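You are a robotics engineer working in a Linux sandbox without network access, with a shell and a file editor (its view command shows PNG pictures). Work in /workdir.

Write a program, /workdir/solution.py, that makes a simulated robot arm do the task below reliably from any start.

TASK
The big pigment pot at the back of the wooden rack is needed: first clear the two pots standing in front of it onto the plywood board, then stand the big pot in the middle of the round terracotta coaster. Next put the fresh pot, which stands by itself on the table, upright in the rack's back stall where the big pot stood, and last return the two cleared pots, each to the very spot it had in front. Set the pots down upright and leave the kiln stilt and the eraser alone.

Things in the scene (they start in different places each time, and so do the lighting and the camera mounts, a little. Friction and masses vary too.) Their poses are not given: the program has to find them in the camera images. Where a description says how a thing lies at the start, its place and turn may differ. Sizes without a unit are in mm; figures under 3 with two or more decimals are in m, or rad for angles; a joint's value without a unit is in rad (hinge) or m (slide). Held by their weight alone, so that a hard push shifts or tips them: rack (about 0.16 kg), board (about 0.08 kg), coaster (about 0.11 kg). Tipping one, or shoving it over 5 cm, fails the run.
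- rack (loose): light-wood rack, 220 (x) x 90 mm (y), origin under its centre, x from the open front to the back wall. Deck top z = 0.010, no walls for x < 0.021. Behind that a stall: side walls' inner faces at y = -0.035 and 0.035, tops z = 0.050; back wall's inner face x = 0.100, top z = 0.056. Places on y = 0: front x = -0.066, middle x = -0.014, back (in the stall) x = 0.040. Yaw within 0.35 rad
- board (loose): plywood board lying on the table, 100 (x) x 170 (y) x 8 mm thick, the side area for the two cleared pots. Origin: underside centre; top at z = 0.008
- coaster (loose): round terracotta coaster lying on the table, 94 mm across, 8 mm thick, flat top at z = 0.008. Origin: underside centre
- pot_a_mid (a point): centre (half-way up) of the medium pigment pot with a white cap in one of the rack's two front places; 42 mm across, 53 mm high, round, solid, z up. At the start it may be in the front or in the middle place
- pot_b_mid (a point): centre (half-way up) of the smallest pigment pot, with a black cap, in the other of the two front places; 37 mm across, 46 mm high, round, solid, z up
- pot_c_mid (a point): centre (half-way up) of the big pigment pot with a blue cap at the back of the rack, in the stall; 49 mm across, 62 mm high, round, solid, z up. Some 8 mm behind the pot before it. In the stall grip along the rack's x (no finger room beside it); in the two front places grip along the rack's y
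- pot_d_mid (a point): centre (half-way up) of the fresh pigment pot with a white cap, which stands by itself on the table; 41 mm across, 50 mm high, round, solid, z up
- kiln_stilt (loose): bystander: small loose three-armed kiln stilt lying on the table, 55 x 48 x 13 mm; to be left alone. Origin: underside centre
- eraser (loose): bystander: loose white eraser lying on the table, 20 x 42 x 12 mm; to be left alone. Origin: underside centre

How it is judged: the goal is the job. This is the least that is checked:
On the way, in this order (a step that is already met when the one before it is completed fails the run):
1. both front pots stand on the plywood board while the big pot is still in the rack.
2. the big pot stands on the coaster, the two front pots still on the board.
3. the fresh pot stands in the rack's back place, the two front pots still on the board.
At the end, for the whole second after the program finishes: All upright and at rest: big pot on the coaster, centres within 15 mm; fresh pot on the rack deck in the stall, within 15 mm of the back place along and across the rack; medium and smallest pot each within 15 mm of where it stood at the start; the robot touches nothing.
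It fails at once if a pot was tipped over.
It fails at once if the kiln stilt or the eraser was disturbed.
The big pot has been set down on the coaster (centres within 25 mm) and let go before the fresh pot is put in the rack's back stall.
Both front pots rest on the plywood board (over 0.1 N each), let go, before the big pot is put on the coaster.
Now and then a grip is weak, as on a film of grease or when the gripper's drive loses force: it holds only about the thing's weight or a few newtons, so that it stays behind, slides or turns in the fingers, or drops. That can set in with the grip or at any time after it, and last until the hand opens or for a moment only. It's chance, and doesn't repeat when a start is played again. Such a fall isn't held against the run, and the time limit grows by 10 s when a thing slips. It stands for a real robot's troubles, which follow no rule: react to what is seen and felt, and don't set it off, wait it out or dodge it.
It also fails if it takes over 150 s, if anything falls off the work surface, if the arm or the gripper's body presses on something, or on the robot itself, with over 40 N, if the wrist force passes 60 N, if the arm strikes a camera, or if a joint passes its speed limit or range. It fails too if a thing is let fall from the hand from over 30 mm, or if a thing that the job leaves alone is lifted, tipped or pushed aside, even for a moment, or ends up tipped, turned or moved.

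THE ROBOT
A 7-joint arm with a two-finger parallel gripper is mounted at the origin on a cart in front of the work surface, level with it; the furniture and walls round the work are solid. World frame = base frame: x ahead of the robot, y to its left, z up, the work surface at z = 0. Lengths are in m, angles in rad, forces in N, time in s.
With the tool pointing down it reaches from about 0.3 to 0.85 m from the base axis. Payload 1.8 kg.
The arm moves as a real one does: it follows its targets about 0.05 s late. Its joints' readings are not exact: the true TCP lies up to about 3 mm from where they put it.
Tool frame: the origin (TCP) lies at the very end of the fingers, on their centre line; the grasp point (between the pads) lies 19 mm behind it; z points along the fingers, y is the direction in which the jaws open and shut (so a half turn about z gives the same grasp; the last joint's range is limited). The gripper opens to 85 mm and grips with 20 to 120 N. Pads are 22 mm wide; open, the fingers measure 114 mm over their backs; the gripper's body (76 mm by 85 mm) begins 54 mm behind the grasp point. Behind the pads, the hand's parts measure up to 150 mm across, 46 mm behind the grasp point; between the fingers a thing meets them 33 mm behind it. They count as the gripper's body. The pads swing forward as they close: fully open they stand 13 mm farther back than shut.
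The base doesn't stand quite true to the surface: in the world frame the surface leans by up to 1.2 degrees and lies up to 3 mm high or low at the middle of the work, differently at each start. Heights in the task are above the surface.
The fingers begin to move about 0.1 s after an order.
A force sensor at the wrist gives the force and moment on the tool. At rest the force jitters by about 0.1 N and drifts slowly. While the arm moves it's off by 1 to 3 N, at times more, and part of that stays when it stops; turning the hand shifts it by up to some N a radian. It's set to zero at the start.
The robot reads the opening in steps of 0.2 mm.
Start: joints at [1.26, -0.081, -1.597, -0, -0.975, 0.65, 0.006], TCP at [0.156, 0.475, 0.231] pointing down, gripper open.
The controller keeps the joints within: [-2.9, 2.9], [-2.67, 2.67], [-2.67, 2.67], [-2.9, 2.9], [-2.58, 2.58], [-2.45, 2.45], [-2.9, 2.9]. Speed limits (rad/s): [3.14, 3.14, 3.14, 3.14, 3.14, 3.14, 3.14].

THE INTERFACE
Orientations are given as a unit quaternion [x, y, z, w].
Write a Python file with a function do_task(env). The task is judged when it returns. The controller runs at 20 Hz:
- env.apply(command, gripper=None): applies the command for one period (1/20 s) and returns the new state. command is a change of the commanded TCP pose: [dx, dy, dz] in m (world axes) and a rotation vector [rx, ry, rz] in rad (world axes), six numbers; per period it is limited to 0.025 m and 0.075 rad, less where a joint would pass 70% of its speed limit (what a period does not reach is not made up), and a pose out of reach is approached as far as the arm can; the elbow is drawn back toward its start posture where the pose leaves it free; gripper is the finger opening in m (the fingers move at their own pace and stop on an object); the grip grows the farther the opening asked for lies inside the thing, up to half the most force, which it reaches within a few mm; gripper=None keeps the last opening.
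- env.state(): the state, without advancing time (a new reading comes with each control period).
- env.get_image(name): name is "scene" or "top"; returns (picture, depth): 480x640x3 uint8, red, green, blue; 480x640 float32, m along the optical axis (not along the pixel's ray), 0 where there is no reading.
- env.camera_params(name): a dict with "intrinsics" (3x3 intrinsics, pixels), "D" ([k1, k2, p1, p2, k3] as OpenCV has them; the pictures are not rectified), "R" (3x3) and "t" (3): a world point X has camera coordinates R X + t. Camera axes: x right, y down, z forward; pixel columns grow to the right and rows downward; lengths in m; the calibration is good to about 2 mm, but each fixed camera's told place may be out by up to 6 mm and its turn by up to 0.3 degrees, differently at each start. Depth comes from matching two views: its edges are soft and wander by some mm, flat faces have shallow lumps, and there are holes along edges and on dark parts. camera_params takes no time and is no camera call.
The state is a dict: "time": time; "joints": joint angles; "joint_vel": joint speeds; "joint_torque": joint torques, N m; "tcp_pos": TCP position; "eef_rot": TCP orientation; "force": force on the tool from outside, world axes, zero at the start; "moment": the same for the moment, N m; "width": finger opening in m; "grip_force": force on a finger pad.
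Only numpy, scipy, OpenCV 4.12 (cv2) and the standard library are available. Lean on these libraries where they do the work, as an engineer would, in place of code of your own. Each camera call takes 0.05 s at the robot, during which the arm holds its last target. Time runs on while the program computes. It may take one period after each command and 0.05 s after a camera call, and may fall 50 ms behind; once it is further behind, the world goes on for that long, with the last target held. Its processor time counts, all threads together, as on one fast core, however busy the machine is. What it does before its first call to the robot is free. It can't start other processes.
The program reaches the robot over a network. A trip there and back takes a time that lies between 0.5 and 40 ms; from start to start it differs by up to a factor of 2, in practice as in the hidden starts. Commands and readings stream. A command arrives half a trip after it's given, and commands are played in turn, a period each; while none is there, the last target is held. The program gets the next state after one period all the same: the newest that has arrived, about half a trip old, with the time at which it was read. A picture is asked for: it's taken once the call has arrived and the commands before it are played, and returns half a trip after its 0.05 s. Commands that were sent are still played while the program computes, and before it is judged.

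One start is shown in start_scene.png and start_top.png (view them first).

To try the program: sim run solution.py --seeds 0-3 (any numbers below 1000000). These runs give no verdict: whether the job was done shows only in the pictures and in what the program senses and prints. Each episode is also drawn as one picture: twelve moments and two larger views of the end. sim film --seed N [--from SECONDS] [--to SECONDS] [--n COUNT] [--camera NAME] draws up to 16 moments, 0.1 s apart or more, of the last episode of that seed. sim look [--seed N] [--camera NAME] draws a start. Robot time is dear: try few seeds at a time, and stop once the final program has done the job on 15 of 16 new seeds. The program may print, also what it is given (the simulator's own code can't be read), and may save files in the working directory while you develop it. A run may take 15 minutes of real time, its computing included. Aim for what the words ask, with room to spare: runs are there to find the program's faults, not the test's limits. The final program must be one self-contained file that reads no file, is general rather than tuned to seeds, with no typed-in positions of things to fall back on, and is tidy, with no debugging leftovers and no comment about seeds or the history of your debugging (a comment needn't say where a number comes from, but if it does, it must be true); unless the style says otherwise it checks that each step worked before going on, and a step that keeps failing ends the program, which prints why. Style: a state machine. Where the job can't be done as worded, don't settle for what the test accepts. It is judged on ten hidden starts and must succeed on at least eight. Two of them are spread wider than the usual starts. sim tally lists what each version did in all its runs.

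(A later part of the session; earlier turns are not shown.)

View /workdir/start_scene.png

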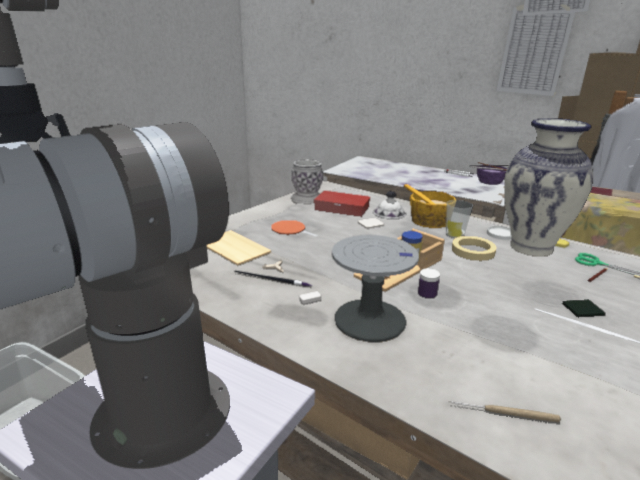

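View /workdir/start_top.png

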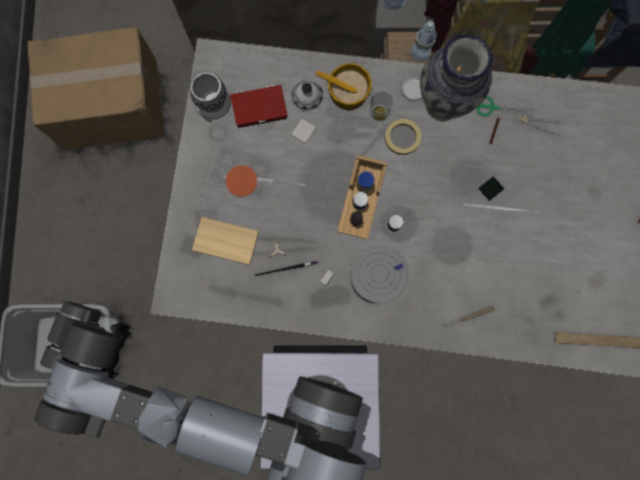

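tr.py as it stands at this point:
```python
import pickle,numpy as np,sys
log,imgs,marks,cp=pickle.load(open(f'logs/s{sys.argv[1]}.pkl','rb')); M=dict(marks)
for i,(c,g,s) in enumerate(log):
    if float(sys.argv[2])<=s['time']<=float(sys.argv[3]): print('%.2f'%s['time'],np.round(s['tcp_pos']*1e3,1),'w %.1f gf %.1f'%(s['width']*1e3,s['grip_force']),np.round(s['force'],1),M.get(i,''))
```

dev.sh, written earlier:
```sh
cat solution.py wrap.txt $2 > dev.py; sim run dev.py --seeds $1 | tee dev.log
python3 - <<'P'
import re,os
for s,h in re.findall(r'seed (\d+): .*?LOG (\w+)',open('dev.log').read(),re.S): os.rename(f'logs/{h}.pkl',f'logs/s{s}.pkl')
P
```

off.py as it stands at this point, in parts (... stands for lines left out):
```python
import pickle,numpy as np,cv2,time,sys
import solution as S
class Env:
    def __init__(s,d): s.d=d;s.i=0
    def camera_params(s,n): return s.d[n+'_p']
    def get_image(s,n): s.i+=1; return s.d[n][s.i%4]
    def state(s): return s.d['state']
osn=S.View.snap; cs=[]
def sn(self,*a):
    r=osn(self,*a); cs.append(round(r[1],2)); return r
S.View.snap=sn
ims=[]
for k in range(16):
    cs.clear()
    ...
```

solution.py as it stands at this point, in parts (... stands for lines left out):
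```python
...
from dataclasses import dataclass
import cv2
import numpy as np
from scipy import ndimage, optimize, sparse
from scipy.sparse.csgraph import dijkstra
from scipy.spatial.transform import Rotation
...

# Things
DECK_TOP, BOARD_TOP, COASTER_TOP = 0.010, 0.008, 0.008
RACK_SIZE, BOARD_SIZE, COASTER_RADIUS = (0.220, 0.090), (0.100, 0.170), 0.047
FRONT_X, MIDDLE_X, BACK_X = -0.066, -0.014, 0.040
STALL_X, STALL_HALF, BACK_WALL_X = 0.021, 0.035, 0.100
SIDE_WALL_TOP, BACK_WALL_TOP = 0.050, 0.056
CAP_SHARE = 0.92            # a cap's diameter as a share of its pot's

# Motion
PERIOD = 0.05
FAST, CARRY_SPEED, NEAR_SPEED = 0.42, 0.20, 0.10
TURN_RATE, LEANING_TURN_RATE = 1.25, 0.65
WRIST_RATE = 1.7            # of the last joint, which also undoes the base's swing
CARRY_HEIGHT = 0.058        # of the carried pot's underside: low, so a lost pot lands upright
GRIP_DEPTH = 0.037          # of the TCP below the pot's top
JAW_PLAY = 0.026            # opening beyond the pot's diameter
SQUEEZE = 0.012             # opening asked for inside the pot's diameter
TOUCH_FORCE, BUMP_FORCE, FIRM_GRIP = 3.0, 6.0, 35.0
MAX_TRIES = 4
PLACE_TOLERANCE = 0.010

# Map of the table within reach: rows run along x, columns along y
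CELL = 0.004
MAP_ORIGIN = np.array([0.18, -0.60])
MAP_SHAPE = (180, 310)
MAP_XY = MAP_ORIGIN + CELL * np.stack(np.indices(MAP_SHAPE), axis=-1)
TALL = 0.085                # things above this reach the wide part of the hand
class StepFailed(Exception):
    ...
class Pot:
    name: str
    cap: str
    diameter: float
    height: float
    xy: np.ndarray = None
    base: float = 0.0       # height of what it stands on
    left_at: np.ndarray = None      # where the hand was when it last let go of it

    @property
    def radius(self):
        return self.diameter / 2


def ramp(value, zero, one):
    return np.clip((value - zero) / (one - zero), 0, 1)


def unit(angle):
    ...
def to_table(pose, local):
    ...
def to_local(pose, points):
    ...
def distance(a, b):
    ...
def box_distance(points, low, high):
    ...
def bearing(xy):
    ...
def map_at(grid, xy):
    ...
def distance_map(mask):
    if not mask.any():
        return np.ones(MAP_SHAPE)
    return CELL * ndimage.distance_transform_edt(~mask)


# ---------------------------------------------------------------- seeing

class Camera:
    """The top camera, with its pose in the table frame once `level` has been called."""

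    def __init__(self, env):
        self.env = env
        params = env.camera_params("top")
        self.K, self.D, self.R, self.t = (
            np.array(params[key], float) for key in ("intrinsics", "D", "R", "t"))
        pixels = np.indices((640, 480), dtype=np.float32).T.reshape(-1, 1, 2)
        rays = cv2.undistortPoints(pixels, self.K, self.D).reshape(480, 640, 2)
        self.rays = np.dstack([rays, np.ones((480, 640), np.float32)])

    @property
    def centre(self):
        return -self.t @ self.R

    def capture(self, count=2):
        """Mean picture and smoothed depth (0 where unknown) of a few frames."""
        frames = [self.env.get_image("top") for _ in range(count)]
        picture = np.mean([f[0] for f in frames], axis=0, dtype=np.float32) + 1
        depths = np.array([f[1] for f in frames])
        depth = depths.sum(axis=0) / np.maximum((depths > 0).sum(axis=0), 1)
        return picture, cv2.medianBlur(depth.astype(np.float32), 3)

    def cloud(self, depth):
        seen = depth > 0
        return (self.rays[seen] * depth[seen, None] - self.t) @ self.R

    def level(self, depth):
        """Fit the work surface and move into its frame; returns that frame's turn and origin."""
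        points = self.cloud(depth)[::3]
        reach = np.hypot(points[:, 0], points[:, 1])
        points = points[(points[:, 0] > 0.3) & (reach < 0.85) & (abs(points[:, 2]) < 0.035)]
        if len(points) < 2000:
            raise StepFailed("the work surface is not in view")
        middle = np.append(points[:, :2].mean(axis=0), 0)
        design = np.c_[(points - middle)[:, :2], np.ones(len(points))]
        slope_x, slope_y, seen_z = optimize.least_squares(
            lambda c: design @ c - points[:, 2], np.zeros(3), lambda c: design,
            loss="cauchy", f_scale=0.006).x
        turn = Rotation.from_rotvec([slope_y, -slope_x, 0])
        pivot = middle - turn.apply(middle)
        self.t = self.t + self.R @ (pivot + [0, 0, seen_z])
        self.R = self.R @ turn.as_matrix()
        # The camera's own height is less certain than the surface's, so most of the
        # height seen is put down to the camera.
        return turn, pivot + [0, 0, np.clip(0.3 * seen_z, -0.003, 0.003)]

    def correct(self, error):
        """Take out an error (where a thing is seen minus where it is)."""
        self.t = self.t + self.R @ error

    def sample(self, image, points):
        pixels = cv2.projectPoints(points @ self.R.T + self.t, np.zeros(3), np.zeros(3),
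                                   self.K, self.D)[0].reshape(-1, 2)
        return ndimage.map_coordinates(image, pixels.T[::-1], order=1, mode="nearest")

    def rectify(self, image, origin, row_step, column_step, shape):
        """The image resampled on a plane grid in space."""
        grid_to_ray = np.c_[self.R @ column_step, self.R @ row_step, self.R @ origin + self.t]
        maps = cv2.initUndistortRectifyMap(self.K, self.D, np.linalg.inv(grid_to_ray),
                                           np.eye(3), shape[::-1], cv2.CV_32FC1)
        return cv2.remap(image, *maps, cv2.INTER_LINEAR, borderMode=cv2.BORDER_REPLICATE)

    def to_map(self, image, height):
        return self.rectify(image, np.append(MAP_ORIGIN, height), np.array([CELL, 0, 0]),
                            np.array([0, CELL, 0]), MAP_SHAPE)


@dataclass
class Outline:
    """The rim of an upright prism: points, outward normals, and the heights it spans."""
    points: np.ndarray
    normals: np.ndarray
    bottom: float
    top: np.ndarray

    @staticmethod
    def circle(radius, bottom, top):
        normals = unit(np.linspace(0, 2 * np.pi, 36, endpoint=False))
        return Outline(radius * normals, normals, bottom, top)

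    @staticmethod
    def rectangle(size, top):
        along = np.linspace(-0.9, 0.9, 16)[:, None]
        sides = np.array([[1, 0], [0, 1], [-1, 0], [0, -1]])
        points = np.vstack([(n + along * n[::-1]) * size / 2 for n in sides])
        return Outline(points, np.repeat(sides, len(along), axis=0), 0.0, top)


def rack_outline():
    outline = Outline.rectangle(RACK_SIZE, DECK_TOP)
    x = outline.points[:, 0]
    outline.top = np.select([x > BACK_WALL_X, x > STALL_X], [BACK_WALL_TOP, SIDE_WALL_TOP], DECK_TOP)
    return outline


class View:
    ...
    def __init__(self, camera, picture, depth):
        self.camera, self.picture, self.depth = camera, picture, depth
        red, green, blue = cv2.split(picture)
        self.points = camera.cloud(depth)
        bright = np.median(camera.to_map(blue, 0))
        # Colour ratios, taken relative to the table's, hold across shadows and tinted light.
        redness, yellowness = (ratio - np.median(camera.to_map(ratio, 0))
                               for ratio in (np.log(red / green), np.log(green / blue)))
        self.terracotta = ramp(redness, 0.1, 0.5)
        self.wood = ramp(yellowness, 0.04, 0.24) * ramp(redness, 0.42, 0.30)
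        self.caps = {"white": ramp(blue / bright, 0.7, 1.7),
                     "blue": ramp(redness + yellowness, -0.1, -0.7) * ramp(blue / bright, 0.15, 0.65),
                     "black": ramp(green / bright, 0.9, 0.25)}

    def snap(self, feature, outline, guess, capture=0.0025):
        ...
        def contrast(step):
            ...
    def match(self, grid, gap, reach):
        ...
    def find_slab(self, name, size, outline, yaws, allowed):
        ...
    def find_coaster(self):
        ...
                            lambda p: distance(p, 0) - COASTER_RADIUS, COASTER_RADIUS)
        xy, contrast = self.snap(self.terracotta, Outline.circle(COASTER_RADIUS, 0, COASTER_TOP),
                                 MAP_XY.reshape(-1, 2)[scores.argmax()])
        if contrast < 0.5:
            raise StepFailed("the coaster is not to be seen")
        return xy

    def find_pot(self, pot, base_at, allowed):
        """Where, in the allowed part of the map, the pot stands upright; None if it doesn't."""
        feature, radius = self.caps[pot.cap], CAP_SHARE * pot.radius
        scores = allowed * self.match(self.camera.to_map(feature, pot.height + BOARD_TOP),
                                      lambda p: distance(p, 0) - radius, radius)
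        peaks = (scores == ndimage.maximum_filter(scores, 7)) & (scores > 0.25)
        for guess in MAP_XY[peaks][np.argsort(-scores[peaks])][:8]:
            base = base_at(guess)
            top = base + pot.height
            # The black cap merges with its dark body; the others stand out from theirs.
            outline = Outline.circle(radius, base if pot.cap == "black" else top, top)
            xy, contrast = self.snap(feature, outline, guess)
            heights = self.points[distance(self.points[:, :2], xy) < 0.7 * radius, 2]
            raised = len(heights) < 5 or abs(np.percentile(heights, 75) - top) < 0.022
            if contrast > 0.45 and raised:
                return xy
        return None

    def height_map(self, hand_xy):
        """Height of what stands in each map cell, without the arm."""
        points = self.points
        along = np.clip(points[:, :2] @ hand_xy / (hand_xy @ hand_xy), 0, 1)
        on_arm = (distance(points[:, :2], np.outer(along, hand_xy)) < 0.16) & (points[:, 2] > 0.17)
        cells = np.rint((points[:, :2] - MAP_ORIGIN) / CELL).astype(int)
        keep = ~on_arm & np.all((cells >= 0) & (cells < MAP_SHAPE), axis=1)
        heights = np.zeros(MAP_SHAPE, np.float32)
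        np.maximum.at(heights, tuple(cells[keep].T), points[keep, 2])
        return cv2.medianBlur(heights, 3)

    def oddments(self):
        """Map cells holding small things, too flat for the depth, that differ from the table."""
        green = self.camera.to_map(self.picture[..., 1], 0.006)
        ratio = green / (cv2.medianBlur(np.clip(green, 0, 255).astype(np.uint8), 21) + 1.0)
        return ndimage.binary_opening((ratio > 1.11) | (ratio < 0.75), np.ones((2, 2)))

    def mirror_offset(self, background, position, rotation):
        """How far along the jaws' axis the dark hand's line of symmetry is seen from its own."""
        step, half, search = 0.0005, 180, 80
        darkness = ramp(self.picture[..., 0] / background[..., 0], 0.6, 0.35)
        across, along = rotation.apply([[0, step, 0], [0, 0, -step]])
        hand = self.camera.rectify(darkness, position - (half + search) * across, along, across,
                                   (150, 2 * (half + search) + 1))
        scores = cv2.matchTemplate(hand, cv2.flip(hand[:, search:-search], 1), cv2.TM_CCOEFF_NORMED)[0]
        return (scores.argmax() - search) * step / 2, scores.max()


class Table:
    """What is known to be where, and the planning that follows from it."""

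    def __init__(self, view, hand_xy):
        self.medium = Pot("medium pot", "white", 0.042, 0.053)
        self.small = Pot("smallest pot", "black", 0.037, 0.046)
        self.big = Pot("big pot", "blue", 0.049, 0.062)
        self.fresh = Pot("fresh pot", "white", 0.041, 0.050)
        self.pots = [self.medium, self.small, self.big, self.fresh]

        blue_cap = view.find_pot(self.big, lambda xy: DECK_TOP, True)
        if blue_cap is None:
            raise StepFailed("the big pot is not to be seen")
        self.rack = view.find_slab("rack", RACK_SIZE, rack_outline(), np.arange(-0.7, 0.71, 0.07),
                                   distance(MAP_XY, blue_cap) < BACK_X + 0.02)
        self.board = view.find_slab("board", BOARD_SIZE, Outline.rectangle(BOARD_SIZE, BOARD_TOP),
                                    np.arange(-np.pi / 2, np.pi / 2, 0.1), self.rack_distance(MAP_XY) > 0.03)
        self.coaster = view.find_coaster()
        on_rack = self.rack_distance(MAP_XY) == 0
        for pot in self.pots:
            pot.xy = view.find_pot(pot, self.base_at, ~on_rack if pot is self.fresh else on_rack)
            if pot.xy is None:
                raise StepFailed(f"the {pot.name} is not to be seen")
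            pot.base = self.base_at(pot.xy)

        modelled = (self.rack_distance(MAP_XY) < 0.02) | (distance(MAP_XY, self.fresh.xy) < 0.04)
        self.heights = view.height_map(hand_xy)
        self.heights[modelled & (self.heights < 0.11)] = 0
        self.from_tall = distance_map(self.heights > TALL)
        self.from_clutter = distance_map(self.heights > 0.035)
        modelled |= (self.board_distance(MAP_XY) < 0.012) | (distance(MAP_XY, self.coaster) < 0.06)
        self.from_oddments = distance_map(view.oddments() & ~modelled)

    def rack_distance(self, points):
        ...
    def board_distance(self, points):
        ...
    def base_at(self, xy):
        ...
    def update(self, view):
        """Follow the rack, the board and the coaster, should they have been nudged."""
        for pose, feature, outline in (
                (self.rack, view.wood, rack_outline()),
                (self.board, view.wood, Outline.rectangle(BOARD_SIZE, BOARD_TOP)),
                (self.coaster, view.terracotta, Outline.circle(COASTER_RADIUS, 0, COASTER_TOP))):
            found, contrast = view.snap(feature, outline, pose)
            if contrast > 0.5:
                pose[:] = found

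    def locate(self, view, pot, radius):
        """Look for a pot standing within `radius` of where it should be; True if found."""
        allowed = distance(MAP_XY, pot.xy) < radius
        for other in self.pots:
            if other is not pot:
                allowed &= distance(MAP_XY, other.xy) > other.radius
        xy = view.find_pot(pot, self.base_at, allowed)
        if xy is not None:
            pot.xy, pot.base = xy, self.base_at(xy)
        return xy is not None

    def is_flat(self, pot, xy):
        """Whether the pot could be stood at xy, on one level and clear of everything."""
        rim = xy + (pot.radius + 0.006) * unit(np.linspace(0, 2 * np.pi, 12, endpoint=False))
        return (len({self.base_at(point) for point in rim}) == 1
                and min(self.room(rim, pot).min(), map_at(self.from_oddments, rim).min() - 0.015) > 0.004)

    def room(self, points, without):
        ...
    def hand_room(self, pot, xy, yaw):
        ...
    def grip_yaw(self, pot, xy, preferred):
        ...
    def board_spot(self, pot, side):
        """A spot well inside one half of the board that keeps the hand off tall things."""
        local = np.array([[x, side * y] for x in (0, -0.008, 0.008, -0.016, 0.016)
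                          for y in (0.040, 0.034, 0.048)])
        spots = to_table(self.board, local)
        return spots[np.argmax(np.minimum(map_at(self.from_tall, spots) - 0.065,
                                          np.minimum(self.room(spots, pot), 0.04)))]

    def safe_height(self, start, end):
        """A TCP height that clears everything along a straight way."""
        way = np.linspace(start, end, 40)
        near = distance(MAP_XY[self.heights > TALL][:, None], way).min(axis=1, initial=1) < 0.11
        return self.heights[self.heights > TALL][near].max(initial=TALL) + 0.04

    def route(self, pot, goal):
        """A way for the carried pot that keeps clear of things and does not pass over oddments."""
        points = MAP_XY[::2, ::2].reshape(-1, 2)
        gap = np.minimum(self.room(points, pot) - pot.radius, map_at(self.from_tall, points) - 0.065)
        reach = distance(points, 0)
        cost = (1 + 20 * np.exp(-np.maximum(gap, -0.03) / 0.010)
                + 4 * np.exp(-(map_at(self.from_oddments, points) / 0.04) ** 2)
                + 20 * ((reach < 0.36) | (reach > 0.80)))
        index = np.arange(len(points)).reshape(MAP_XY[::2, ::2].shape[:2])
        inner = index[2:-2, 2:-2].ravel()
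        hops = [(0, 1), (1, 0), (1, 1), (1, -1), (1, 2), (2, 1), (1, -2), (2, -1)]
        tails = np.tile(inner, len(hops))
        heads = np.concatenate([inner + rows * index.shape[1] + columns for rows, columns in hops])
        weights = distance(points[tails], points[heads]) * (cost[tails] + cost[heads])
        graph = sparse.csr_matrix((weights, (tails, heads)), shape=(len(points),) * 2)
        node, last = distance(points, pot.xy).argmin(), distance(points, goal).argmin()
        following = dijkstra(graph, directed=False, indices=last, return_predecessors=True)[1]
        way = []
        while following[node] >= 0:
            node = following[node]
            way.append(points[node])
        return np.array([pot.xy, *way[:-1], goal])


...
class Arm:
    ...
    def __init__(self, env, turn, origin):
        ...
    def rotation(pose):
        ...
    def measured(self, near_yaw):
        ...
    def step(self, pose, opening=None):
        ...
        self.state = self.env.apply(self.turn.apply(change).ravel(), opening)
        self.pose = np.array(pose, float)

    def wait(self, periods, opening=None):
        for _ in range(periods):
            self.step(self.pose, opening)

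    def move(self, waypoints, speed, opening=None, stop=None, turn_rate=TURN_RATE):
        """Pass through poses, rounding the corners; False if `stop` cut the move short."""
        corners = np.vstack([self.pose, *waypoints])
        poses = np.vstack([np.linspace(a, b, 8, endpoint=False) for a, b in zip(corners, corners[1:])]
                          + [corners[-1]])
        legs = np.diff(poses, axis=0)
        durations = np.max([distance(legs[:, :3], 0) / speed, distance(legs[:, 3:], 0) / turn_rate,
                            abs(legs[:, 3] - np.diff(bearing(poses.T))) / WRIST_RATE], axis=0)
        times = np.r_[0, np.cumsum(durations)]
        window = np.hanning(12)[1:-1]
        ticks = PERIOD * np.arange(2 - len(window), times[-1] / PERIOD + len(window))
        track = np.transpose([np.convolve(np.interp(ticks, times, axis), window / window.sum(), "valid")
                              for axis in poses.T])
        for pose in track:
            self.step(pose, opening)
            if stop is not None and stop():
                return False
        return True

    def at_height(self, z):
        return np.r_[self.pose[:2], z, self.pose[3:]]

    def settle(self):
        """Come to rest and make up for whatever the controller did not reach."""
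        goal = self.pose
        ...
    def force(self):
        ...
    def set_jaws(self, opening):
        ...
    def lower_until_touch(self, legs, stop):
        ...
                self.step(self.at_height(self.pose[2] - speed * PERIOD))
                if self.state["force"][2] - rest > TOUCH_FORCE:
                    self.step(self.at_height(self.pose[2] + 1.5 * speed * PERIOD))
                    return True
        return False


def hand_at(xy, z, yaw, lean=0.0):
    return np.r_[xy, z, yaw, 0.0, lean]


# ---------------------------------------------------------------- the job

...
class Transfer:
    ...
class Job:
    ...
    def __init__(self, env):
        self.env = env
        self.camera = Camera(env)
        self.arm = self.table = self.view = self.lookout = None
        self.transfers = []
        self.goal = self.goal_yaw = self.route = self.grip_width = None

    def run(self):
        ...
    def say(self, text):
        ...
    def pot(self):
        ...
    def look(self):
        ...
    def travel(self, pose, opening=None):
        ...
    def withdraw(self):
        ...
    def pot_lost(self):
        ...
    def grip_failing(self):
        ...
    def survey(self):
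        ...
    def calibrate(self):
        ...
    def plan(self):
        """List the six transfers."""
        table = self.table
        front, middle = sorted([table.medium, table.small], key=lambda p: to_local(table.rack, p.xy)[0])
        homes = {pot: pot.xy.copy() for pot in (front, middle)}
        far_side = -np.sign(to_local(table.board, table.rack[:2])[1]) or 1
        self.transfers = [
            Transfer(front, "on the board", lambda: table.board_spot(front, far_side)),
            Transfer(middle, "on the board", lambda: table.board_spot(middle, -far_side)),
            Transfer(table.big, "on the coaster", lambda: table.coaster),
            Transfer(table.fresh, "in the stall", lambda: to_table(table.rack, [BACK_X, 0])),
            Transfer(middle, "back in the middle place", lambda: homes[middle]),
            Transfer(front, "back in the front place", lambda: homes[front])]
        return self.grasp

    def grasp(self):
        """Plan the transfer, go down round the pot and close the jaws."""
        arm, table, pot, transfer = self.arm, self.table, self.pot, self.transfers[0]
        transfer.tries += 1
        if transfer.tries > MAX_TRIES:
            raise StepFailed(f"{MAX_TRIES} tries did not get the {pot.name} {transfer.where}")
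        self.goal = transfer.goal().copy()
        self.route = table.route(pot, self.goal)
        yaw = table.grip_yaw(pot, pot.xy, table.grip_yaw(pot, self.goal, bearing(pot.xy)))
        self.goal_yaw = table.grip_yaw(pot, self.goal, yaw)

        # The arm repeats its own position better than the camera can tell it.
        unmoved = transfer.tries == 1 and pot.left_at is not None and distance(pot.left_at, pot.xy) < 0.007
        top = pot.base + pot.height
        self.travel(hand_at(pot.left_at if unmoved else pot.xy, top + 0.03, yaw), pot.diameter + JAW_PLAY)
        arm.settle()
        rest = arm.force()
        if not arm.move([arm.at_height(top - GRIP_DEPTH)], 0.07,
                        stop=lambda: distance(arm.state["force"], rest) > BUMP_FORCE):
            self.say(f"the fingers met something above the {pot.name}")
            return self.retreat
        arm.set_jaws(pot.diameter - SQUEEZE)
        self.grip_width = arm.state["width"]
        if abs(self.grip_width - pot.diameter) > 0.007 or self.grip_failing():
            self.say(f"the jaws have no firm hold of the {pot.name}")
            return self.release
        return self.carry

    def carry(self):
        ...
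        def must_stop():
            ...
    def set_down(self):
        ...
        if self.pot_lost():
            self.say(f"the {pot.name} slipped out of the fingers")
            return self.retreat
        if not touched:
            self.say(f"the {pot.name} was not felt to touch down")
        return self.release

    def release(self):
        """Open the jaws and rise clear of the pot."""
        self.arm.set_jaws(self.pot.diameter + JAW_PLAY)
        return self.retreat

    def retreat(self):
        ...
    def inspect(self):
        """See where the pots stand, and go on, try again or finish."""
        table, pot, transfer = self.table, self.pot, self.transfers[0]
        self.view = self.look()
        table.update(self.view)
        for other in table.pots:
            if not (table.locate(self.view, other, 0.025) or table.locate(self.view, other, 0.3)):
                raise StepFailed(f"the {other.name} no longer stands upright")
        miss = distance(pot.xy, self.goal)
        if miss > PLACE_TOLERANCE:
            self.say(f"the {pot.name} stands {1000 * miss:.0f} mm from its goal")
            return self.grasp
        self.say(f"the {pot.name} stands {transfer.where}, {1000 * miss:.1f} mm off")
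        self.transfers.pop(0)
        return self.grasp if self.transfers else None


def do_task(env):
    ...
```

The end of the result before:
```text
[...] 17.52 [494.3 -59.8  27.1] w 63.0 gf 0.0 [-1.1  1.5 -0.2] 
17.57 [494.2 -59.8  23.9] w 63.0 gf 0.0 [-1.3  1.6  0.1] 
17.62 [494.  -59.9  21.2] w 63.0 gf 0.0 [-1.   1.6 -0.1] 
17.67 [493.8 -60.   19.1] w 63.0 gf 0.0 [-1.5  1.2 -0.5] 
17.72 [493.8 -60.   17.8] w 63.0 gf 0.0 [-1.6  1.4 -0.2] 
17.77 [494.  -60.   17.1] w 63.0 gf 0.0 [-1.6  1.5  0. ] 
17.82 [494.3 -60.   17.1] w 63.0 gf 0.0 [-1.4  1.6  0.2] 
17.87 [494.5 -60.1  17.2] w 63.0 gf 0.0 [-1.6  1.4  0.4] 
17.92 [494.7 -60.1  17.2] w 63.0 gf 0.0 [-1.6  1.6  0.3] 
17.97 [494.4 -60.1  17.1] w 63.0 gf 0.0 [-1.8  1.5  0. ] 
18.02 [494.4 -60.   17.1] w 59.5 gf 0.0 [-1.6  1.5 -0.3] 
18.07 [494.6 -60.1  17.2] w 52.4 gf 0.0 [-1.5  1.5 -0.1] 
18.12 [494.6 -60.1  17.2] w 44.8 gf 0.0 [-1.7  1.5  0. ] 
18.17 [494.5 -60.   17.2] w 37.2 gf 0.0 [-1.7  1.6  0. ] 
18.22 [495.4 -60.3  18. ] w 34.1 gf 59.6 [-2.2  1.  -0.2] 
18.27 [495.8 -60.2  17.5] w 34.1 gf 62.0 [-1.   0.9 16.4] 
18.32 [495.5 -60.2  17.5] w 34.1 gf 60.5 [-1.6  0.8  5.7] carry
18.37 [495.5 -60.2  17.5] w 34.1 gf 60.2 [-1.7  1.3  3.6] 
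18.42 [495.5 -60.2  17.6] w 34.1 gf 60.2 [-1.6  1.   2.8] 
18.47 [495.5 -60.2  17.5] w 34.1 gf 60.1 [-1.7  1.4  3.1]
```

```bash
cd /workdir; python3 - <<'E'
import pickle,numpy as np,cv2
o=[]
for s in (11,12):
    imgs=pickle.load(open(f'logs/s{s}.pkl','rb'))[1]
    o.append(np.hstack([cv2.convertScaleAbs(cv2.resize(imgs[i][1][0][130:310,180:490,::-1],None,fx=3,fy=3,interpolation=cv2.INTER_CUBIC),alpha=1.4) for i in (-3 if s==11 else 0,-1)]))
cv2.imwrite('o.png',np.vstack(o))
E
python3 tr.py 12 19.3 20.6; sim film --seed 11 --from 45.3 --to 46.8 --n 16
```

View /workdir/o.png

```text
19.31 [541.9  91.6  74.3] w 39.3 gf 60.3 [ 1.6  1.  -0.3] 
19.36 [539.6  97.3  75.2] w 39.3 gf 60.3 [1.6 1.  0.6] 
19.41 [535.5 104.5  74.7] w 39.3 gf 60.3 [ 1.6  1.1 -0. ] 
19.46 [530.5 112.9  73.8] w 39.3 gf 60.3 [ 0.3  1.4 -0.5] 
19.51 [526.4 122.1  73.2] w 39.3 gf 60.3 [-0.4  1.6 -0.8] 
19.56 [524.3 131.7  73.2] w 39.3 gf 60.3 [-0.4  1.1 -0.4] 
19.61 [522.3 141.2  73.4] w 39.3 gf 60.3 [ 1.1  1.8 -0.7] 
19.66 [520.  150.9  72.8] w 39.3 gf 60.3 [-0.4  1.3  0.2] 
19.71 [518.8 160.6  72.1] w 39.3 gf 60.3 [-0.1  1.1 -0.9] 
19.76 [518.2 170.2  71.8] w 39.3 gf 60.3 [ 0.3  0.4 -1. ] 
19.81 [518.6 180.3  71.7] w 41.7 gf 0.0 [ 0.5  1.  -0.5] 
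19.86 [518.9 190.4  71.9] w 43.8 gf 0.0 [0.7 1.6 0. ] set_down
19.91 [519.4 198.5  71.8] w 44.1 gf 0.0 [ 1.   6.6 -0.3] 
19.96 [519.5 197.1  71.7] w 44.1 gf 0.0 [0.1 2.2 0.2] 
20.01 [520.1 194.1  71.5] w 41.5 gf 0.0 [ 1.3 -0.7 -0.4] 
20.06 [519.9 195.8  71.2] w 34.4 gf 0.0 [-0.5  3.   0.7] 
20.11 [521.1 196.3  70.3] w 30.1 gf 0.0 [0.3 2.9 0.7] 
20.16 [521.6 194.9  68.4] w 30.1 gf 0.0 [0.8 0.6 0.4] retreat
20.21 [521.3 195.1  66.5] w 30.1 gf 0.0 [ 1.   1.9 -0.4] 
20.26 [520.9 195.   66.2] w 30.1 gf 0.0 [ 0.3  1.7 -0.2] 
20.31 [522.2 194.9  67.1] w 30.1 gf 0.0 [0.9 1.6 0.7] 
20.36 [522.4 194.9  67.3] w 30.1 gf 0.0 [0.8 1.9 0.3] 
20.41 [521.5 194.5  67.5] w 30.1 gf 0.0 [ 0.5  1.9 -1.2] 
20.46 [520.6 193.9  70.6] w 30.1 gf 0.0 [-0.4  1.1 -0.7] 
20.51 [521.1 194.   76.3] w 30.1 gf 0.0 [0.6 2.1 0.1] 
20.56 [522.7 194.7  82.6] w 30.1 gf 0.0 [0.8 1.8 0.8] 
picture: /workdir/pics/part_1_11.png
```

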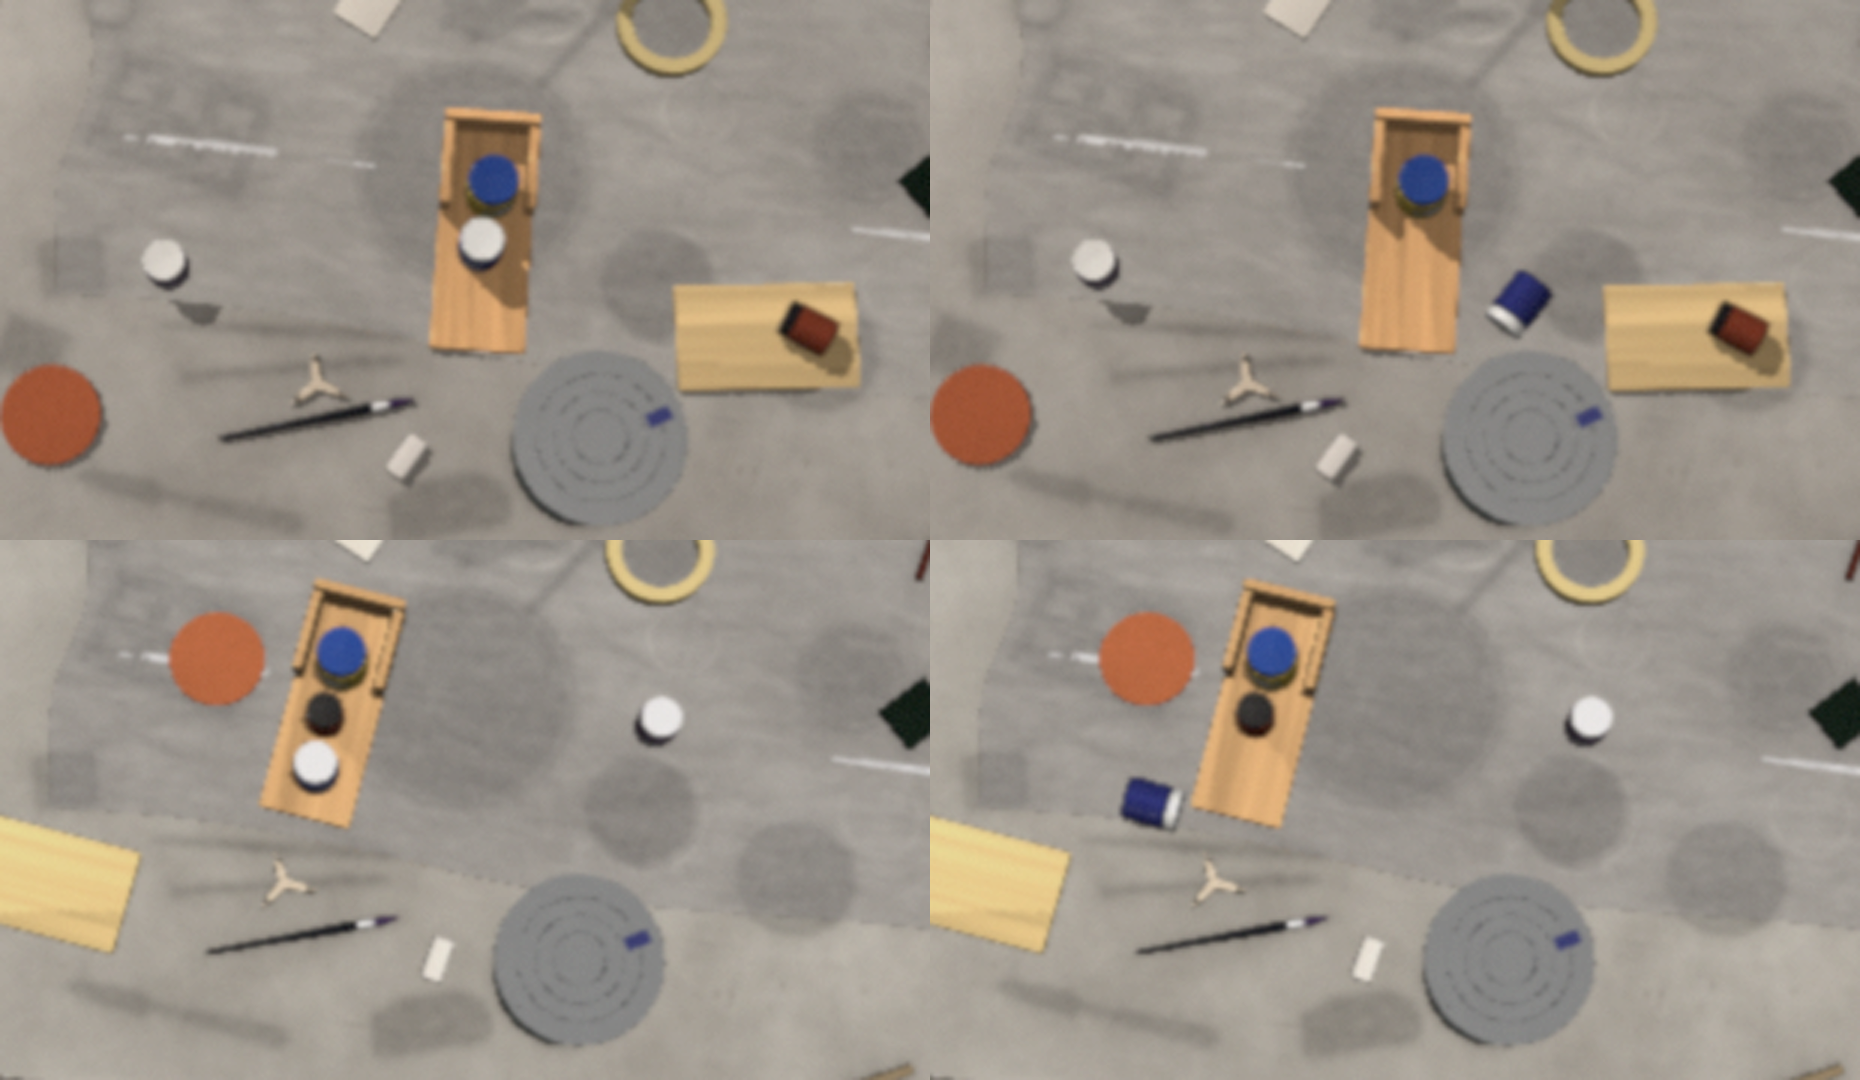

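```bash
cd /workdir; python3 - <<'E'
s=open('solution.py').read()
def rep(a,b):
    global s
    assert s.count(a)==1,(a,s.count(a)); s=s.replace(a,b)
def between(a,b,new):
    global s
    i=s.index(a); j=s.index(b,i); s=s[:i]+new+s[j:]
rep("CAP_SHARE = 0.92            # a cap's diameter as a share of its pot's","CAP_SHARE, CAP_HEIGHT = 0.92, 0.010     # a cap's diameter as a share of its pot's; its height")
rep("0.42, 0.20, 0.10","0.42, 0.18, 0.10")
rep("low, so a lost pot lands upright","low, so a lost pot has a short fall")
rep("JAW_PLAY =","LYING_GRIP_DEPTH = 0.011    # of the TCP beyond a lying pot's axis\nJAW_PLAY =")
rep("MAX_TRIES = 4","MAX_TRIES = 5")
rep("    cap: str\n","    cap: str\n    body: str\n")
rep("    left_at: np.ndarray","    heading: float = None   # where its cap points if it lies; None if it stands\n    left_at: np.ndarray")
rep('''"white", 0.042''','''"white", "dark", 0.042''');rep('''"black", 0.037''','''"black", "dark", 0.037''');rep('''"blue", 0.049''','''"blue", "yellow", 0.049''');rep('''"white", 0.041''','''"white", "dark", 0.041''')
rep('''        return self.diameter / 2
''','''        return self.diameter / 2

    @property
    def grip_height(self):
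        """Height of the TCP above the pot's underside when it is gripped."""
        return self.height - GRIP_DEPTH if self.heading is None else self.radius - LYING_GRIP_DEPTH
''')
rep("def rectangle(size, top):","def rectangle(size, bottom, top):");rep("axis=0), 0.0, top)","axis=0), bottom, top)")
s=s.replace("Outline.rectangle(RACK_SIZE, ","Outline.rectangle(RACK_SIZE, 0, ").replace("Outline.rectangle(BOARD_SIZE, ","Outline.rectangle(BOARD_SIZE, 0, ")
between('        self.caps = {','    def snap(','''        self.colours = {
            "white": ramp(blue / bright, 0.7, 1.7),
            "blue": ramp(redness + yellowness, -0.1, -0.7) * ramp(blue / bright, 0.15, 0.65),
            "dark": ramp(green / bright, 0.9, 0.25),
            "black": ramp(green / bright, 0.9, 0.25) * ramp(redness, 0.5, 0.2),
            "yellow": ramp(yellowness, 0.4, 0.7) * ramp(redness, 0.42, 0.30)}

''')
between('    def find_pot(','    def height_map(','''    def find_pot(self, pot, base_at, allowed):
        """Where, in the allowed part of the map, the pot stands upright; None if it doesn't."""
        cap, radius = self.colours[pot.cap], CAP_SHARE * pot.radius
        grid = self.camera.to_map(cap, pot.height + BOARD_TOP)
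        scores = allowed * self.match(grid, lambda p: distance(p, 0) - radius, radius)
        peaks = (scores == ndimage.maximum_filter(scores, 7)) & (scores > 0.25)
        for guess in MAP_XY[peaks][np.argsort(-scores[peaks])][:8]:
            base = base_at(guess)
            top = base + pot.height
            if pot.cap == "black":      # it merges with its dark body into one outline
                xy, contrast = self.snap(self.colours["dark"], Outline.circle(radius, base, top), guess)
            else:
                xy, contrast = self.snap(cap, Outline.circle(radius, top, top), guess)
            filled = np.percentile(grid[distance(MAP_XY, xy) < 0.6 * radius], 15) > 0.45
            heights = self.points[distance(self.points[:, :2], xy) < 0.7 * radius, 2]
            raised = len(heights) < 5 or abs(np.percentile(heights, 75) - top) < 0.022
            if contrast > 0.45 and filled and raised:
                return xy
        return None

    def find_lying_pot(self, pot, allowed):
        """Centre and heading of the pot lying on its side; None if it is not seen so."""
        cap = self.colours[pot.cap] ** 2
        whole = np.maximum(self.colours[pot.body], cap)
        cap_grid, whole_grid = (self.camera.to_map(f, pot.radius + 0.005) for f in (cap, whole))
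        half = np.array([pot.height, pot.diameter]) / 2
        headings = np.linspace(-np.pi, np.pi, 32, endpoint=False)
        offsets = CELL * (np.stack(np.indices((25, 25)), axis=-1) - 12)
        scores = []
        for heading in headings:
            pose = np.array([0, 0, heading])
            local = to_local(pose, offsets)
            # The cap's colour fills one end and is missing from the other.
            ends = np.sign(local[..., 0]) * ((box_distance(local, -half, half) == 0)
                                             & (abs(local[..., 0]) > half[0] - CAP_HEIGHT))
            scores.append(self.match(whole_grid, lambda p: box_distance(to_local(pose, p), -half, half),
                                     np.hypot(*half))
                          + cv2.filter2D(cap_grid, -1, (ends / abs(ends).sum()).astype(np.float32)))
        scores = allowed * np.array(scores)
        turn, row, column = np.unravel_index(scores.argmax(), scores.shape)
        axis = pot.radius + 0.005
        pose, contrast = self.snap(whole, Outline.rectangle(2 * half, axis, axis),
                                   np.append(MAP_XY[row, column], headings[turn]))
        return pose if scores.max() > 0.55 and contrast > 0.35 else None

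''')
rep('''"""Height of what stands in each map cell, without the arm."""''','''"""Height of what stands in each map cell, without the arm; negative off the table."""''')
rep("heights = np.zeros(MAP_SHAPE, np.float32)","heights = np.full(MAP_SHAPE, -1, np.float32)")
rep("        self.from_tall = ","        self.from_edge = distance_map(ndimage.binary_opening(self.heights < -0.05, iterations=4))\n        self.from_tall = ")
between('    def locate(','    def is_flat(','''    def locate(self, view, pot):
        """Find a pot where it should be or, failing that, round about; True if found."""
        free = self.from_tall > 0
        for other in self.pots:
            if other is not pot:
                free &= distance(MAP_XY, other.xy) > other.radius
        for radius in (0.025, 0.12, 0.35):
            allowed = free & (distance(MAP_XY, pot.xy) < radius)
            xy, heading = view.find_pot(pot, self.base_at, allowed), None
            if xy is None and radius > 0.1 and (lying := view.find_lying_pot(pot, allowed)) is not None:
                xy, heading = lying[:2], lying[2]
            if xy is not None:
                pot.xy, pot.heading, pot.base = xy, heading, self.base_at(xy)
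                return True
        return False

''')
rep('''    def safe_height(''','''    def righting_spot(self, pot):
        """The nearest bare spot where the hand can lean both ways across the line of reach."""
        spots = MAP_XY[::3, ::3].reshape(-1, 2)
        spots = spots[abs(distance(spots, 0) - 0.57) < 0.12]
        across = unit(bearing(spots.T) + np.pi / 2)
        slack = [self.rack_distance(spots) - 0.055, self.board_distance(spots) - 0.055,
                 distance(spots, self.coaster) - COASTER_RADIUS - 0.055,
                 map_at(self.from_oddments, spots) - 0.05, map_at(self.from_edge, spots) - 0.08]
        slack += [self.room(spots + d * across, pot) - 0.07 for d in np.linspace(-0.07, 0.07, 5)]
        slack += [map_at(self.from_tall, spots + d * across) - 0.09 for d in np.linspace(-0.24, 0.24, 9)]
        return spots[np.argmax(30 * np.minimum(np.min(slack, axis=0), 0) - distance(spots, pot.xy))]

    def safe_height(''')
rep("(reach > 0.80)))","(reach > 0.80) | (map_at(self.from_edge, points) < 0.05)))")
rep('''stop=None, turn_rate=TURN_RATE):
        """Pass through poses, rounding the corners; False if `stop` cut the move short."""''','''stop=None, brake=0, turn_rate=TURN_RATE):
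        """Pass through poses, rounding the corners; False if `stop` cut the move short.

        `stop` is given the pose at which braking over `brake` periods would end.
        """''')
between("        for pose in track:","    def at_height",'''        coasting = np.cumsum(np.cos(np.linspace(0, np.pi / 2, brake + 1)) ** 2) - 1
        for index, pose in enumerate(track):
            self.step(pose, opening)
            if stop is not None:
                halt = np.transpose([np.interp(index + coasting, range(len(track)), axis) for axis in track.T])
                if stop(halt[-1]):
                    for slowing in halt[1:]:
                        self.step(slowing)
                    return False
        return True

''')
rep('''def hand_at(xy''','''def same_grip_near(yaw, reference):
    """The yaw nearest the reference that gives the same grip, as a half turn does."""
    return yaw + np.pi * np.round((reference - yaw) / np.pi)


def hand_at(xy''')
rep('''    # States
''','''    def close_jaws(self):
        """Grip the pot; True if the hold is firm."""
        self.arm.set_jaws(self.pot.diameter - SQUEEZE)
        self.grip_width = self.arm.state["width"]
        firm = abs(self.grip_width - self.pot.diameter) < 0.007 and not self.grip_failing()
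        if not firm:
            self.say(f"the jaws have no firm hold of the {self.pot.name}")
        return firm

    def lower_pot(self, z):
        """Lower the held pot, which should touch down with the TCP at height z."""
        return self.arm.lower_until_touch([(z + 0.007, 0.035), (z - 0.007, 0.012)], stop=self.pot_lost)

    # States
''')
rep("        return self.grasp\n\n    def grasp","        return self.prepare\n\n    def grasp")
between("    def grasp(self)","    def release(self)",'''    def prepare(self):
        """Choose the goal, the route and the hand's yaw at both ends."""
        table, pot, transfer = self.table, self.pot, self.transfers[0]
        transfer.tries += 1
        if transfer.tries > MAX_TRIES:
            raise StepFailed(f"{MAX_TRIES} tries did not get the {pot.name} {transfer.where}")
        if pot.heading is None:
            self.goal = transfer.goal().copy()
            self.yaw = table.grip_yaw(pot, pot.xy, table.grip_yaw(pot, self.goal, bearing(pot.xy)))
            self.goal_yaw = table.grip_yaw(pot, self.goal, self.yaw)
        else:
            self.goal = table.righting_spot(pot)
            self.yaw = same_grip_near(pot.heading, bearing(pot.xy))
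            self.goal_yaw = bearing(self.goal) + np.copysign(np.pi / 2, self.yaw - bearing(self.goal))
        self.route = table.route(pot, self.goal)
        return self.grasp

    def grasp(self):
        """Go down round the pot and close the jaws."""
        arm, pot = self.arm, self.pot
        # The arm repeats its own position better than the camera can tell it.
        unmoved = self.transfers[0].tries == 1 and pot.left_at is not None and distance(pot.left_at, pot.xy) < 0.007
        z = pot.base + pot.grip_height
        self.travel(hand_at(pot.left_at if unmoved else pot.xy, z + GRIP_DEPTH + 0.03, self.yaw),
                    pot.diameter + JAW_PLAY)
        arm.settle()
        rest = arm.force()
        if not arm.move([arm.at_height(z)], 0.07, stop=lambda _: distance(arm.state["force"], rest) > BUMP_FORCE):
            self.say(f"the fingers met something on their way down to the {pot.name}")
            if pot.heading is None or arm.pose[2] > z + 0.006:
                return self.retreat
            arm.move([arm.at_height(arm.measured(0)[2] + 0.003)], NEAR_SPEED)
        return self.carry if self.close_jaws() else self.release

    def carry(self):
        """Lift the pot and take it along the route, minding the grip."""
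        arm, pot = self.arm, self.pot
        z = CARRY_HEIGHT + pot.grip_height
        covered = np.r_[0, np.cumsum(distance(self.route[1:], self.route[:-1]))]
        yaws = self.yaw + (self.goal_yaw - self.yaw) * ramp(covered / max(covered[-1], 1e-6), 0.15, 0.85)

        def must_stop(halt):
            return self.pot_lost() or self.grip_failing() and self.table.is_flat(pot, halt[:2])

        # Braking is gentle: a sudden stop would flick a falling pot over.
        if arm.move([arm.at_height(z)], NEAR_SPEED, stop=lambda _: self.grip_failing()):
            arm.move([hand_at(xy, z, yaw) for xy, yaw in zip(self.route[1:], yaws[1:])], CARRY_SPEED,
                     stop=must_stop, brake=10)
        return self.set_down

    def set_down(self):
        """Lower the pot until it is borne: at its goal, or on the way if the grip is failing."""
        arm, pot = self.arm, self.pot
        if not self.grip_failing():
            arm.settle()
        elif not self.pot_lost():
            self.say(f"the grip on the {pot.name} is failing")
        touched = self.lower_pot(self.table.base_at(arm.pose[:2]) + pot.grip_height)
        pot.xy, pot.left_at = arm.pose[:2], arm.measured(0)[:2]
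        if self.pot_lost():
            self.say(f"the {pot.name} slipped out of the fingers")
            return self.retreat
        if not touched:
            self.say(f"the {pot.name} was not felt to touch down")
        if pot.heading is not None and distance(pot.xy, self.goal) < 0.005:
            return self.stand_up
        return self.release

    def stand_up(self):
        """Grip the lying pot again, leaning toward its cap, and swing it a quarter turn upright."""
        arm, pot = self.arm, self.pot
        lean = np.copysign(np.pi / 4, np.cos(pot.heading - self.yaw))
        axis = arm.pose[2] + LYING_GRIP_DEPTH + 0.002

        def swing(height, leans):
            arm.move([hand_at(pot.xy - LYING_GRIP_DEPTH * np.sin(angle) * unit(self.goal_yaw),
                              height - LYING_GRIP_DEPTH * np.cos(angle), self.goal_yaw, angle)
                      for angle in leans], NEAR_SPEED, turn_rate=LEANING_TURN_RATE)
            arm.settle()

        arm.set_jaws(pot.diameter + 0.008)
        swing(axis, [lean / 2, lean])
        if self.close_jaws():
            swing(axis + 0.028, [lean, 0, -lean])
            self.lower_pot(arm.pose[2] - 0.028 + pot.height / 2 - pot.radius)
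        arm.set_jaws(pot.diameter + JAW_PLAY)
        arm.move([arm.at_height(0.1), hand_at(pot.xy, 0.11, self.goal_yaw)], 0.15, turn_rate=LEANING_TURN_RATE)
        return self.retreat

''')
between("        for other in table.pots:\n            if not (table.locate","        miss = ",'''        for other in sorted(table.pots, key=lambda p: p is pot):
            if not table.locate(self.view, other):
                raise StepFailed(f"the {other.name} is nowhere to be seen")
            if other.heading is not None and other is not pot:
                raise StepFailed(f"the {other.name} has been knocked over")
        if pot.heading is not None:
            self.say(f"the {pot.name} lies on its side")
            return self.prepare
        self.goal = self.goal if was_standing else transfer.goal()
''')
rep("        self.view = self.look()\n","        was_standing = pot.heading is None\n        self.view = self.look()\n")
rep("            return self.grasp\n        self.say","            return self.prepare\n        self.say")
rep("return self.grasp if self.transfers else None","return self.prepare if self.transfers else None")
rep("self.goal = self.goal_yaw =","self.goal = self.yaw = self.goal_yaw =")
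open('solution.py','w').write(s)
E
sed -i 's/^def sn(self,\*a):/def sn(self,*a):/' off.py; python3 off.py | grep -v '^   ' | cut -c1-120
cat > ly.py <<'E'
import pickle,numpy as np,cv2,sys
import solution as S
for sd,names in ((11,('small','medium')),(12,('medium',))):
    log,imgs,marks,cp=pickle.load(open(f'logs/s{sd}.pkl','rb'))
    class Env:
        i=0
        def camera_params(s,n): return cp
        def get_image(s,n): s.i+=1; return imgs[s.i-1][1]
        def state(s): return log[0][2]
    e=Env();j=S.Job(e);j.survey();e.i=len(imgs)-2;v=j.look()
    for n in names:
        p=getattr(j.table,n);print(sd,n,j.table.locate(v,p),p.xy,p.heading,j.table.righting_spot(p))
E
python3 ly.py
```

```text
0 0.87 [ 0.613 -0.081 -0.342] [[-15.1, 1.6], [-66.4, -2.3], [38.6, 3.1]] [0.64 0.27] [ 0.52 -0.36  0.13] [0.41 0.36] [0.
1 0.86 [0.541 0.06  0.326] [[-13.2, -1.4], [-67.1, 2.9], [38.0, 2.2]] [0.35 0.32] [ 0.48 -0.4   0.06] [0.58 0.27] [0.95,
2 0.82 [ 0.579 -0.071  0.016] [[-15.1, 2.8], [-67.3, -3.7], [38.9, 0.9]] [0.44 0.23] [0.6  0.32 0.12] [ 0.53 -0.33] [0.9
3 0.81 [ 0.61  -0.058  0.262] [[-67.2, 1.9], [-13.7, -1.9], [40.8, 2.0]] [ 0.56 -0.41] [ 0.41  0.33 -0.01] [0.6 0.1] [0.
4 0.81 [ 0.557 -0.083 -0.301] [[-65.5, -2.4], [-14.2, 1.2], [38.1, 0.1]] [ 0.49 -0.19] [ 0.35  0.34 -0.2 ] [0.6  0.29] [
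5 0.81 [ 0.655 -0.043 -0.154] [[-14.6, 3.4], [-66.7, 2.6], [39.7, -1.2]] [0.63 0.24] [ 0.58 -0.31 -0.27] [0.42 0.39] [0.
6 0.80 [ 0.652 -0.079 -0.304] [[-14.0, 0.6], [-67.9, -0.0], [40.3, 2.1]] [ 0.61 -0.3 ] [ 0.7   0.15 -0.29] [0.54 0.32] [
7 0.81 [ 0.594 -0.088 -0.187] [[-65.2, 3.7], [-14.3, -3.4], [38.6, 2.4]] [0.36 0.32] [0.67 0.17 0.2 ] [ 0.48 -0.38] [0.9
8 0.80 [ 0.569 -0.026  0.196] [[-65.8, 1.2], [-15.6, -0.4], [37.9, 0.3]] [0.46 0.23] [ 0.51 -0.3  -0.08] [0.56 0.23] [0.
9 0.82 [ 0.662 -0.082 -0.127] [[-65.5, 0.2], [-14.3, -2.0], [38.1, -2.7]] [0.52 0.4 ] [ 0.69  0.18 -0.14] [ 0.58 -0.21] 
10 0.81 [ 0.666 -0.025 -0.283] [[-66.3, -3.1], [-14.8, -1.6], [37.0, 1.8]] [0.65 0.15] [0.46 0.32 0.07] [ 0.6  -0.27] [0
11 0.82 [ 0.55  -0.062 -0.068] [[-15.1, 3.7], [-66.3, 1.2], [38.5, -2.6]] [0.52 0.23] [ 0.46 -0.33  0.03] [0.38 0.34] [0
12 0.82 [ 0.607  0.078 -0.229] [[-65.2, -2.3], [-14.1, 3.4], [40.3, 0.6]] [ 0.6  -0.23] [ 0.43  0.35 -0.24] [0.65 0.19] 
13 0.81 [ 0.619 -0.027 -0.169] [[-13.2, 0.1], [-65.6, 0.1], [36.8, 0.5]] [0.59 0.16] [ 0.35  0.33 -0.3 ] [ 0.61 -0.36] [
14 0.81 [ 0.603 -0.041  0.254] [[-14.7, -0.5], [-65.9, -0.9], [38.5, 3.7]] [0.51 0.35] [ 0.54 -0.33  0.13] [0.64 0.21] [
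15 0.83 [ 0.549 -0.075 -0.317] [[-14.4, 3.7], [-67.2, 4.7], [38.8, 0.7]] [0.52 0.31] [ 0.48 -0.31 -0.09] [0.41 0.32] [0.
11 small True [ 0.48787915 -0.16705164] None [ 0.564 -0.252]
11 medium True [ 0.45753428 -0.36076115] 1.0892622997871415 [ 0.564 -0.36 ]
12 medium True [0.50581333 0.18046655] -1.8064922214689132 [0.492 0.204]
```

```bash
cd /workdir; python3 - <<'E'
s=open('solution.py').read()
def rep(a,b):
    global s
    assert s.count(a)==1,(a,s.count(a)); s=s.replace(a,b)
def between(a,b,new):
    global s
    i=s.index(a); j=s.index(b,i); s=s[:i]+new+s[j:]
rep("ramp(green / bright, 0.9, 0.25) * ramp(redness, 0.5, 0.2)","ramp(green / bright, 0.9, 0.25) * ramp(np.hypot(redness, yellowness), 0.5, 0.2)")
between("        if pot.heading is None:\n            self.goal =","        return self.grasp",'''        self.goal = transfer.goal().copy()
        if pot.heading is None:
            end = self.goal
            self.yaw = table.grip_yaw(pot, pot.xy, table.grip_yaw(pot, end, bearing(pot.xy)))
            self.end_yaw = table.grip_yaw(pot, end, self.yaw)
        else:
            end = table.righting_spot(pot)
            self.yaw = same_grip_near(pot.heading, bearing(pot.xy))
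            self.end_yaw = bearing(end) + np.copysign(np.pi / 2, self.yaw - bearing(end))
        self.route = table.route(pot, end)
''')
s=s.replace("self.goal_yaw","self.end_yaw")
rep("distance(pot.xy, self.goal) < 0.005","distance(pot.xy, self.route[-1]) < 0.005")
rep("        was_standing = pot.heading is None\n","")
rep("        self.goal = self.goal if was_standing else transfer.goal()\n","")
rep('"""Choose the goal, the route and the hand\'s yaw at both ends."""','"""Choose the route and the hand\'s yaw at both ends; a lying pot goes to be righted first."""')
open('solution.py','w').write(s)
E
sed -i 's/goal_yaw/end_yaw/g' extra.txt
sed -i 's/p=getattr(j.table,n);/p=getattr(j.table,n);p.xy=np.array({"11small":[.46,-.36],"11medium":[.54,-.19],"12medium":[.52,.19]}[f"{sd}{n}"]);/' ly.py; python3 ly.py; python3 off.py | grep -c 'not to be'
cat > drop.txt <<'E'
_step=Arm.step; _carry=Job.carry; ST={'n':None,'k':0}
def carry(self):
    ST['k']+=1; ST['n']=0 if self.transfers[0].tries==1 and len(self.transfers) in WHICH else None; ST['d']=self.pot.diameter; ST['at']=32+3*(ST['k']%4)
    r=_carry(self); return r
def step(self,pose,opening=None):
    if ST['n'] is not None:
        ST['n']+=1
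        if ST['n']==ST['at']: opening=ST['d']+.002; print('   DROP at',np.round(pose[:2],3))
        if ST['n']==ST['at']+4: opening=ST['d']-SQUEEZE; ST['n']=None
    _step(self,pose,opening)
Job.carry=carry; Arm.step=step
WHICH=(6,5,4,3)
E
bash dev.sh 11-12 drop.txt
```

```text
11 small True [ 0.46096807 -0.36119321] 1.074158904979009 [ 0.564 -0.36 ]
11 medium True [ 0.48498884 -0.16067315] 2.48281873557406 [ 0.576 -0.252]
12 medium True [0.50581333 0.18046655] -1.8064922214689132 [0.492 0.204]
0
seed 11: ran (127.26 s, 2.66 s of it while the program computed)
  peaks (forces smoothed over 0.04 s; joint_speed as a share of its limit): {'wrist_N': 7.21, 'joint_speed': 0.7}
  printed:
      10.9 s  camera offset [-10.3   2. ] mm
       DROP at [ 0.535 -0.15 ]
      20.9 s  the smallest pot slipped out of the fingers
      24.1 s  the smallest pot lies on its side
      49.6 s  the smallest pot stands 164 mm from its goal
      65.5 s  the smallest pot stands on the board, 2.3 mm off
       DROP at [ 0.525 -0.114]
      72.5 s  the medium pot slipped out of the fingers
      75.5 s  the medium pot lies on its side
      83.5 s  the jaws have no firm hold of the medium pot
      88.2 s  the medium pot lies on its side
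      95.9 s  the jaws have no firm hold of the medium pot
     100.6 s  the medium pot lies on its side
     108.4 s  the jaws have no firm hold of the medium pot
     113.1 s  the medium pot lies on its side
     120.8 s  the jaws have no firm hold of the medium pot
     125.5 s  the medium pot lies on its side
    Stopped: 5 tries did not get the medium pot on the board.
    LOG 3b9cb3
seed 12: stopped at 150.01 s: out of time (150.01 s, 1.93 s of it while the program computed)
  peaks (forces smoothed over 0.04 s; joint_speed as a share of its limit): {'wrist_N': 12.07, 'joint_speed': 0.7}
  printed:
      10.0 s  camera offset [-1.7  5. ] mm
       DROP at [0.524 0.183]
      20.4 s  the medium pot slipped out of the fingers
      22.6 s  the medium pot lies on its side
      48.2 s  the medium pot stands 199 mm from its goal
      60.0 s  the medium pot stands on the board, 3.2 mm off
       DROP at [0.55 0.14]
      68.6 s  the smallest pot slipped out of the fingers
      70.9 s  the smallest pot lies on its side
      94.0 s  the smallest pot stands 129 mm from its goal
     107.0 s  the smallest pot stands on the board, 4.3 mm off
       DROP at [0.592 0.161]
     116.1 s  the big pot slipped out of the fingers
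     118.6 s  the big pot stands 73 mm from its goal
     134.1 s  the big pot stands 15 mm from its goal
     146.1 s  the big pot stands on the coaster, 2.4 mm off
seed 11 drawn, picture: /workdir/pics/film_33_11.png
seed 12 drawn, picture: /workdir/pics/film_33_12.png
2 run
```

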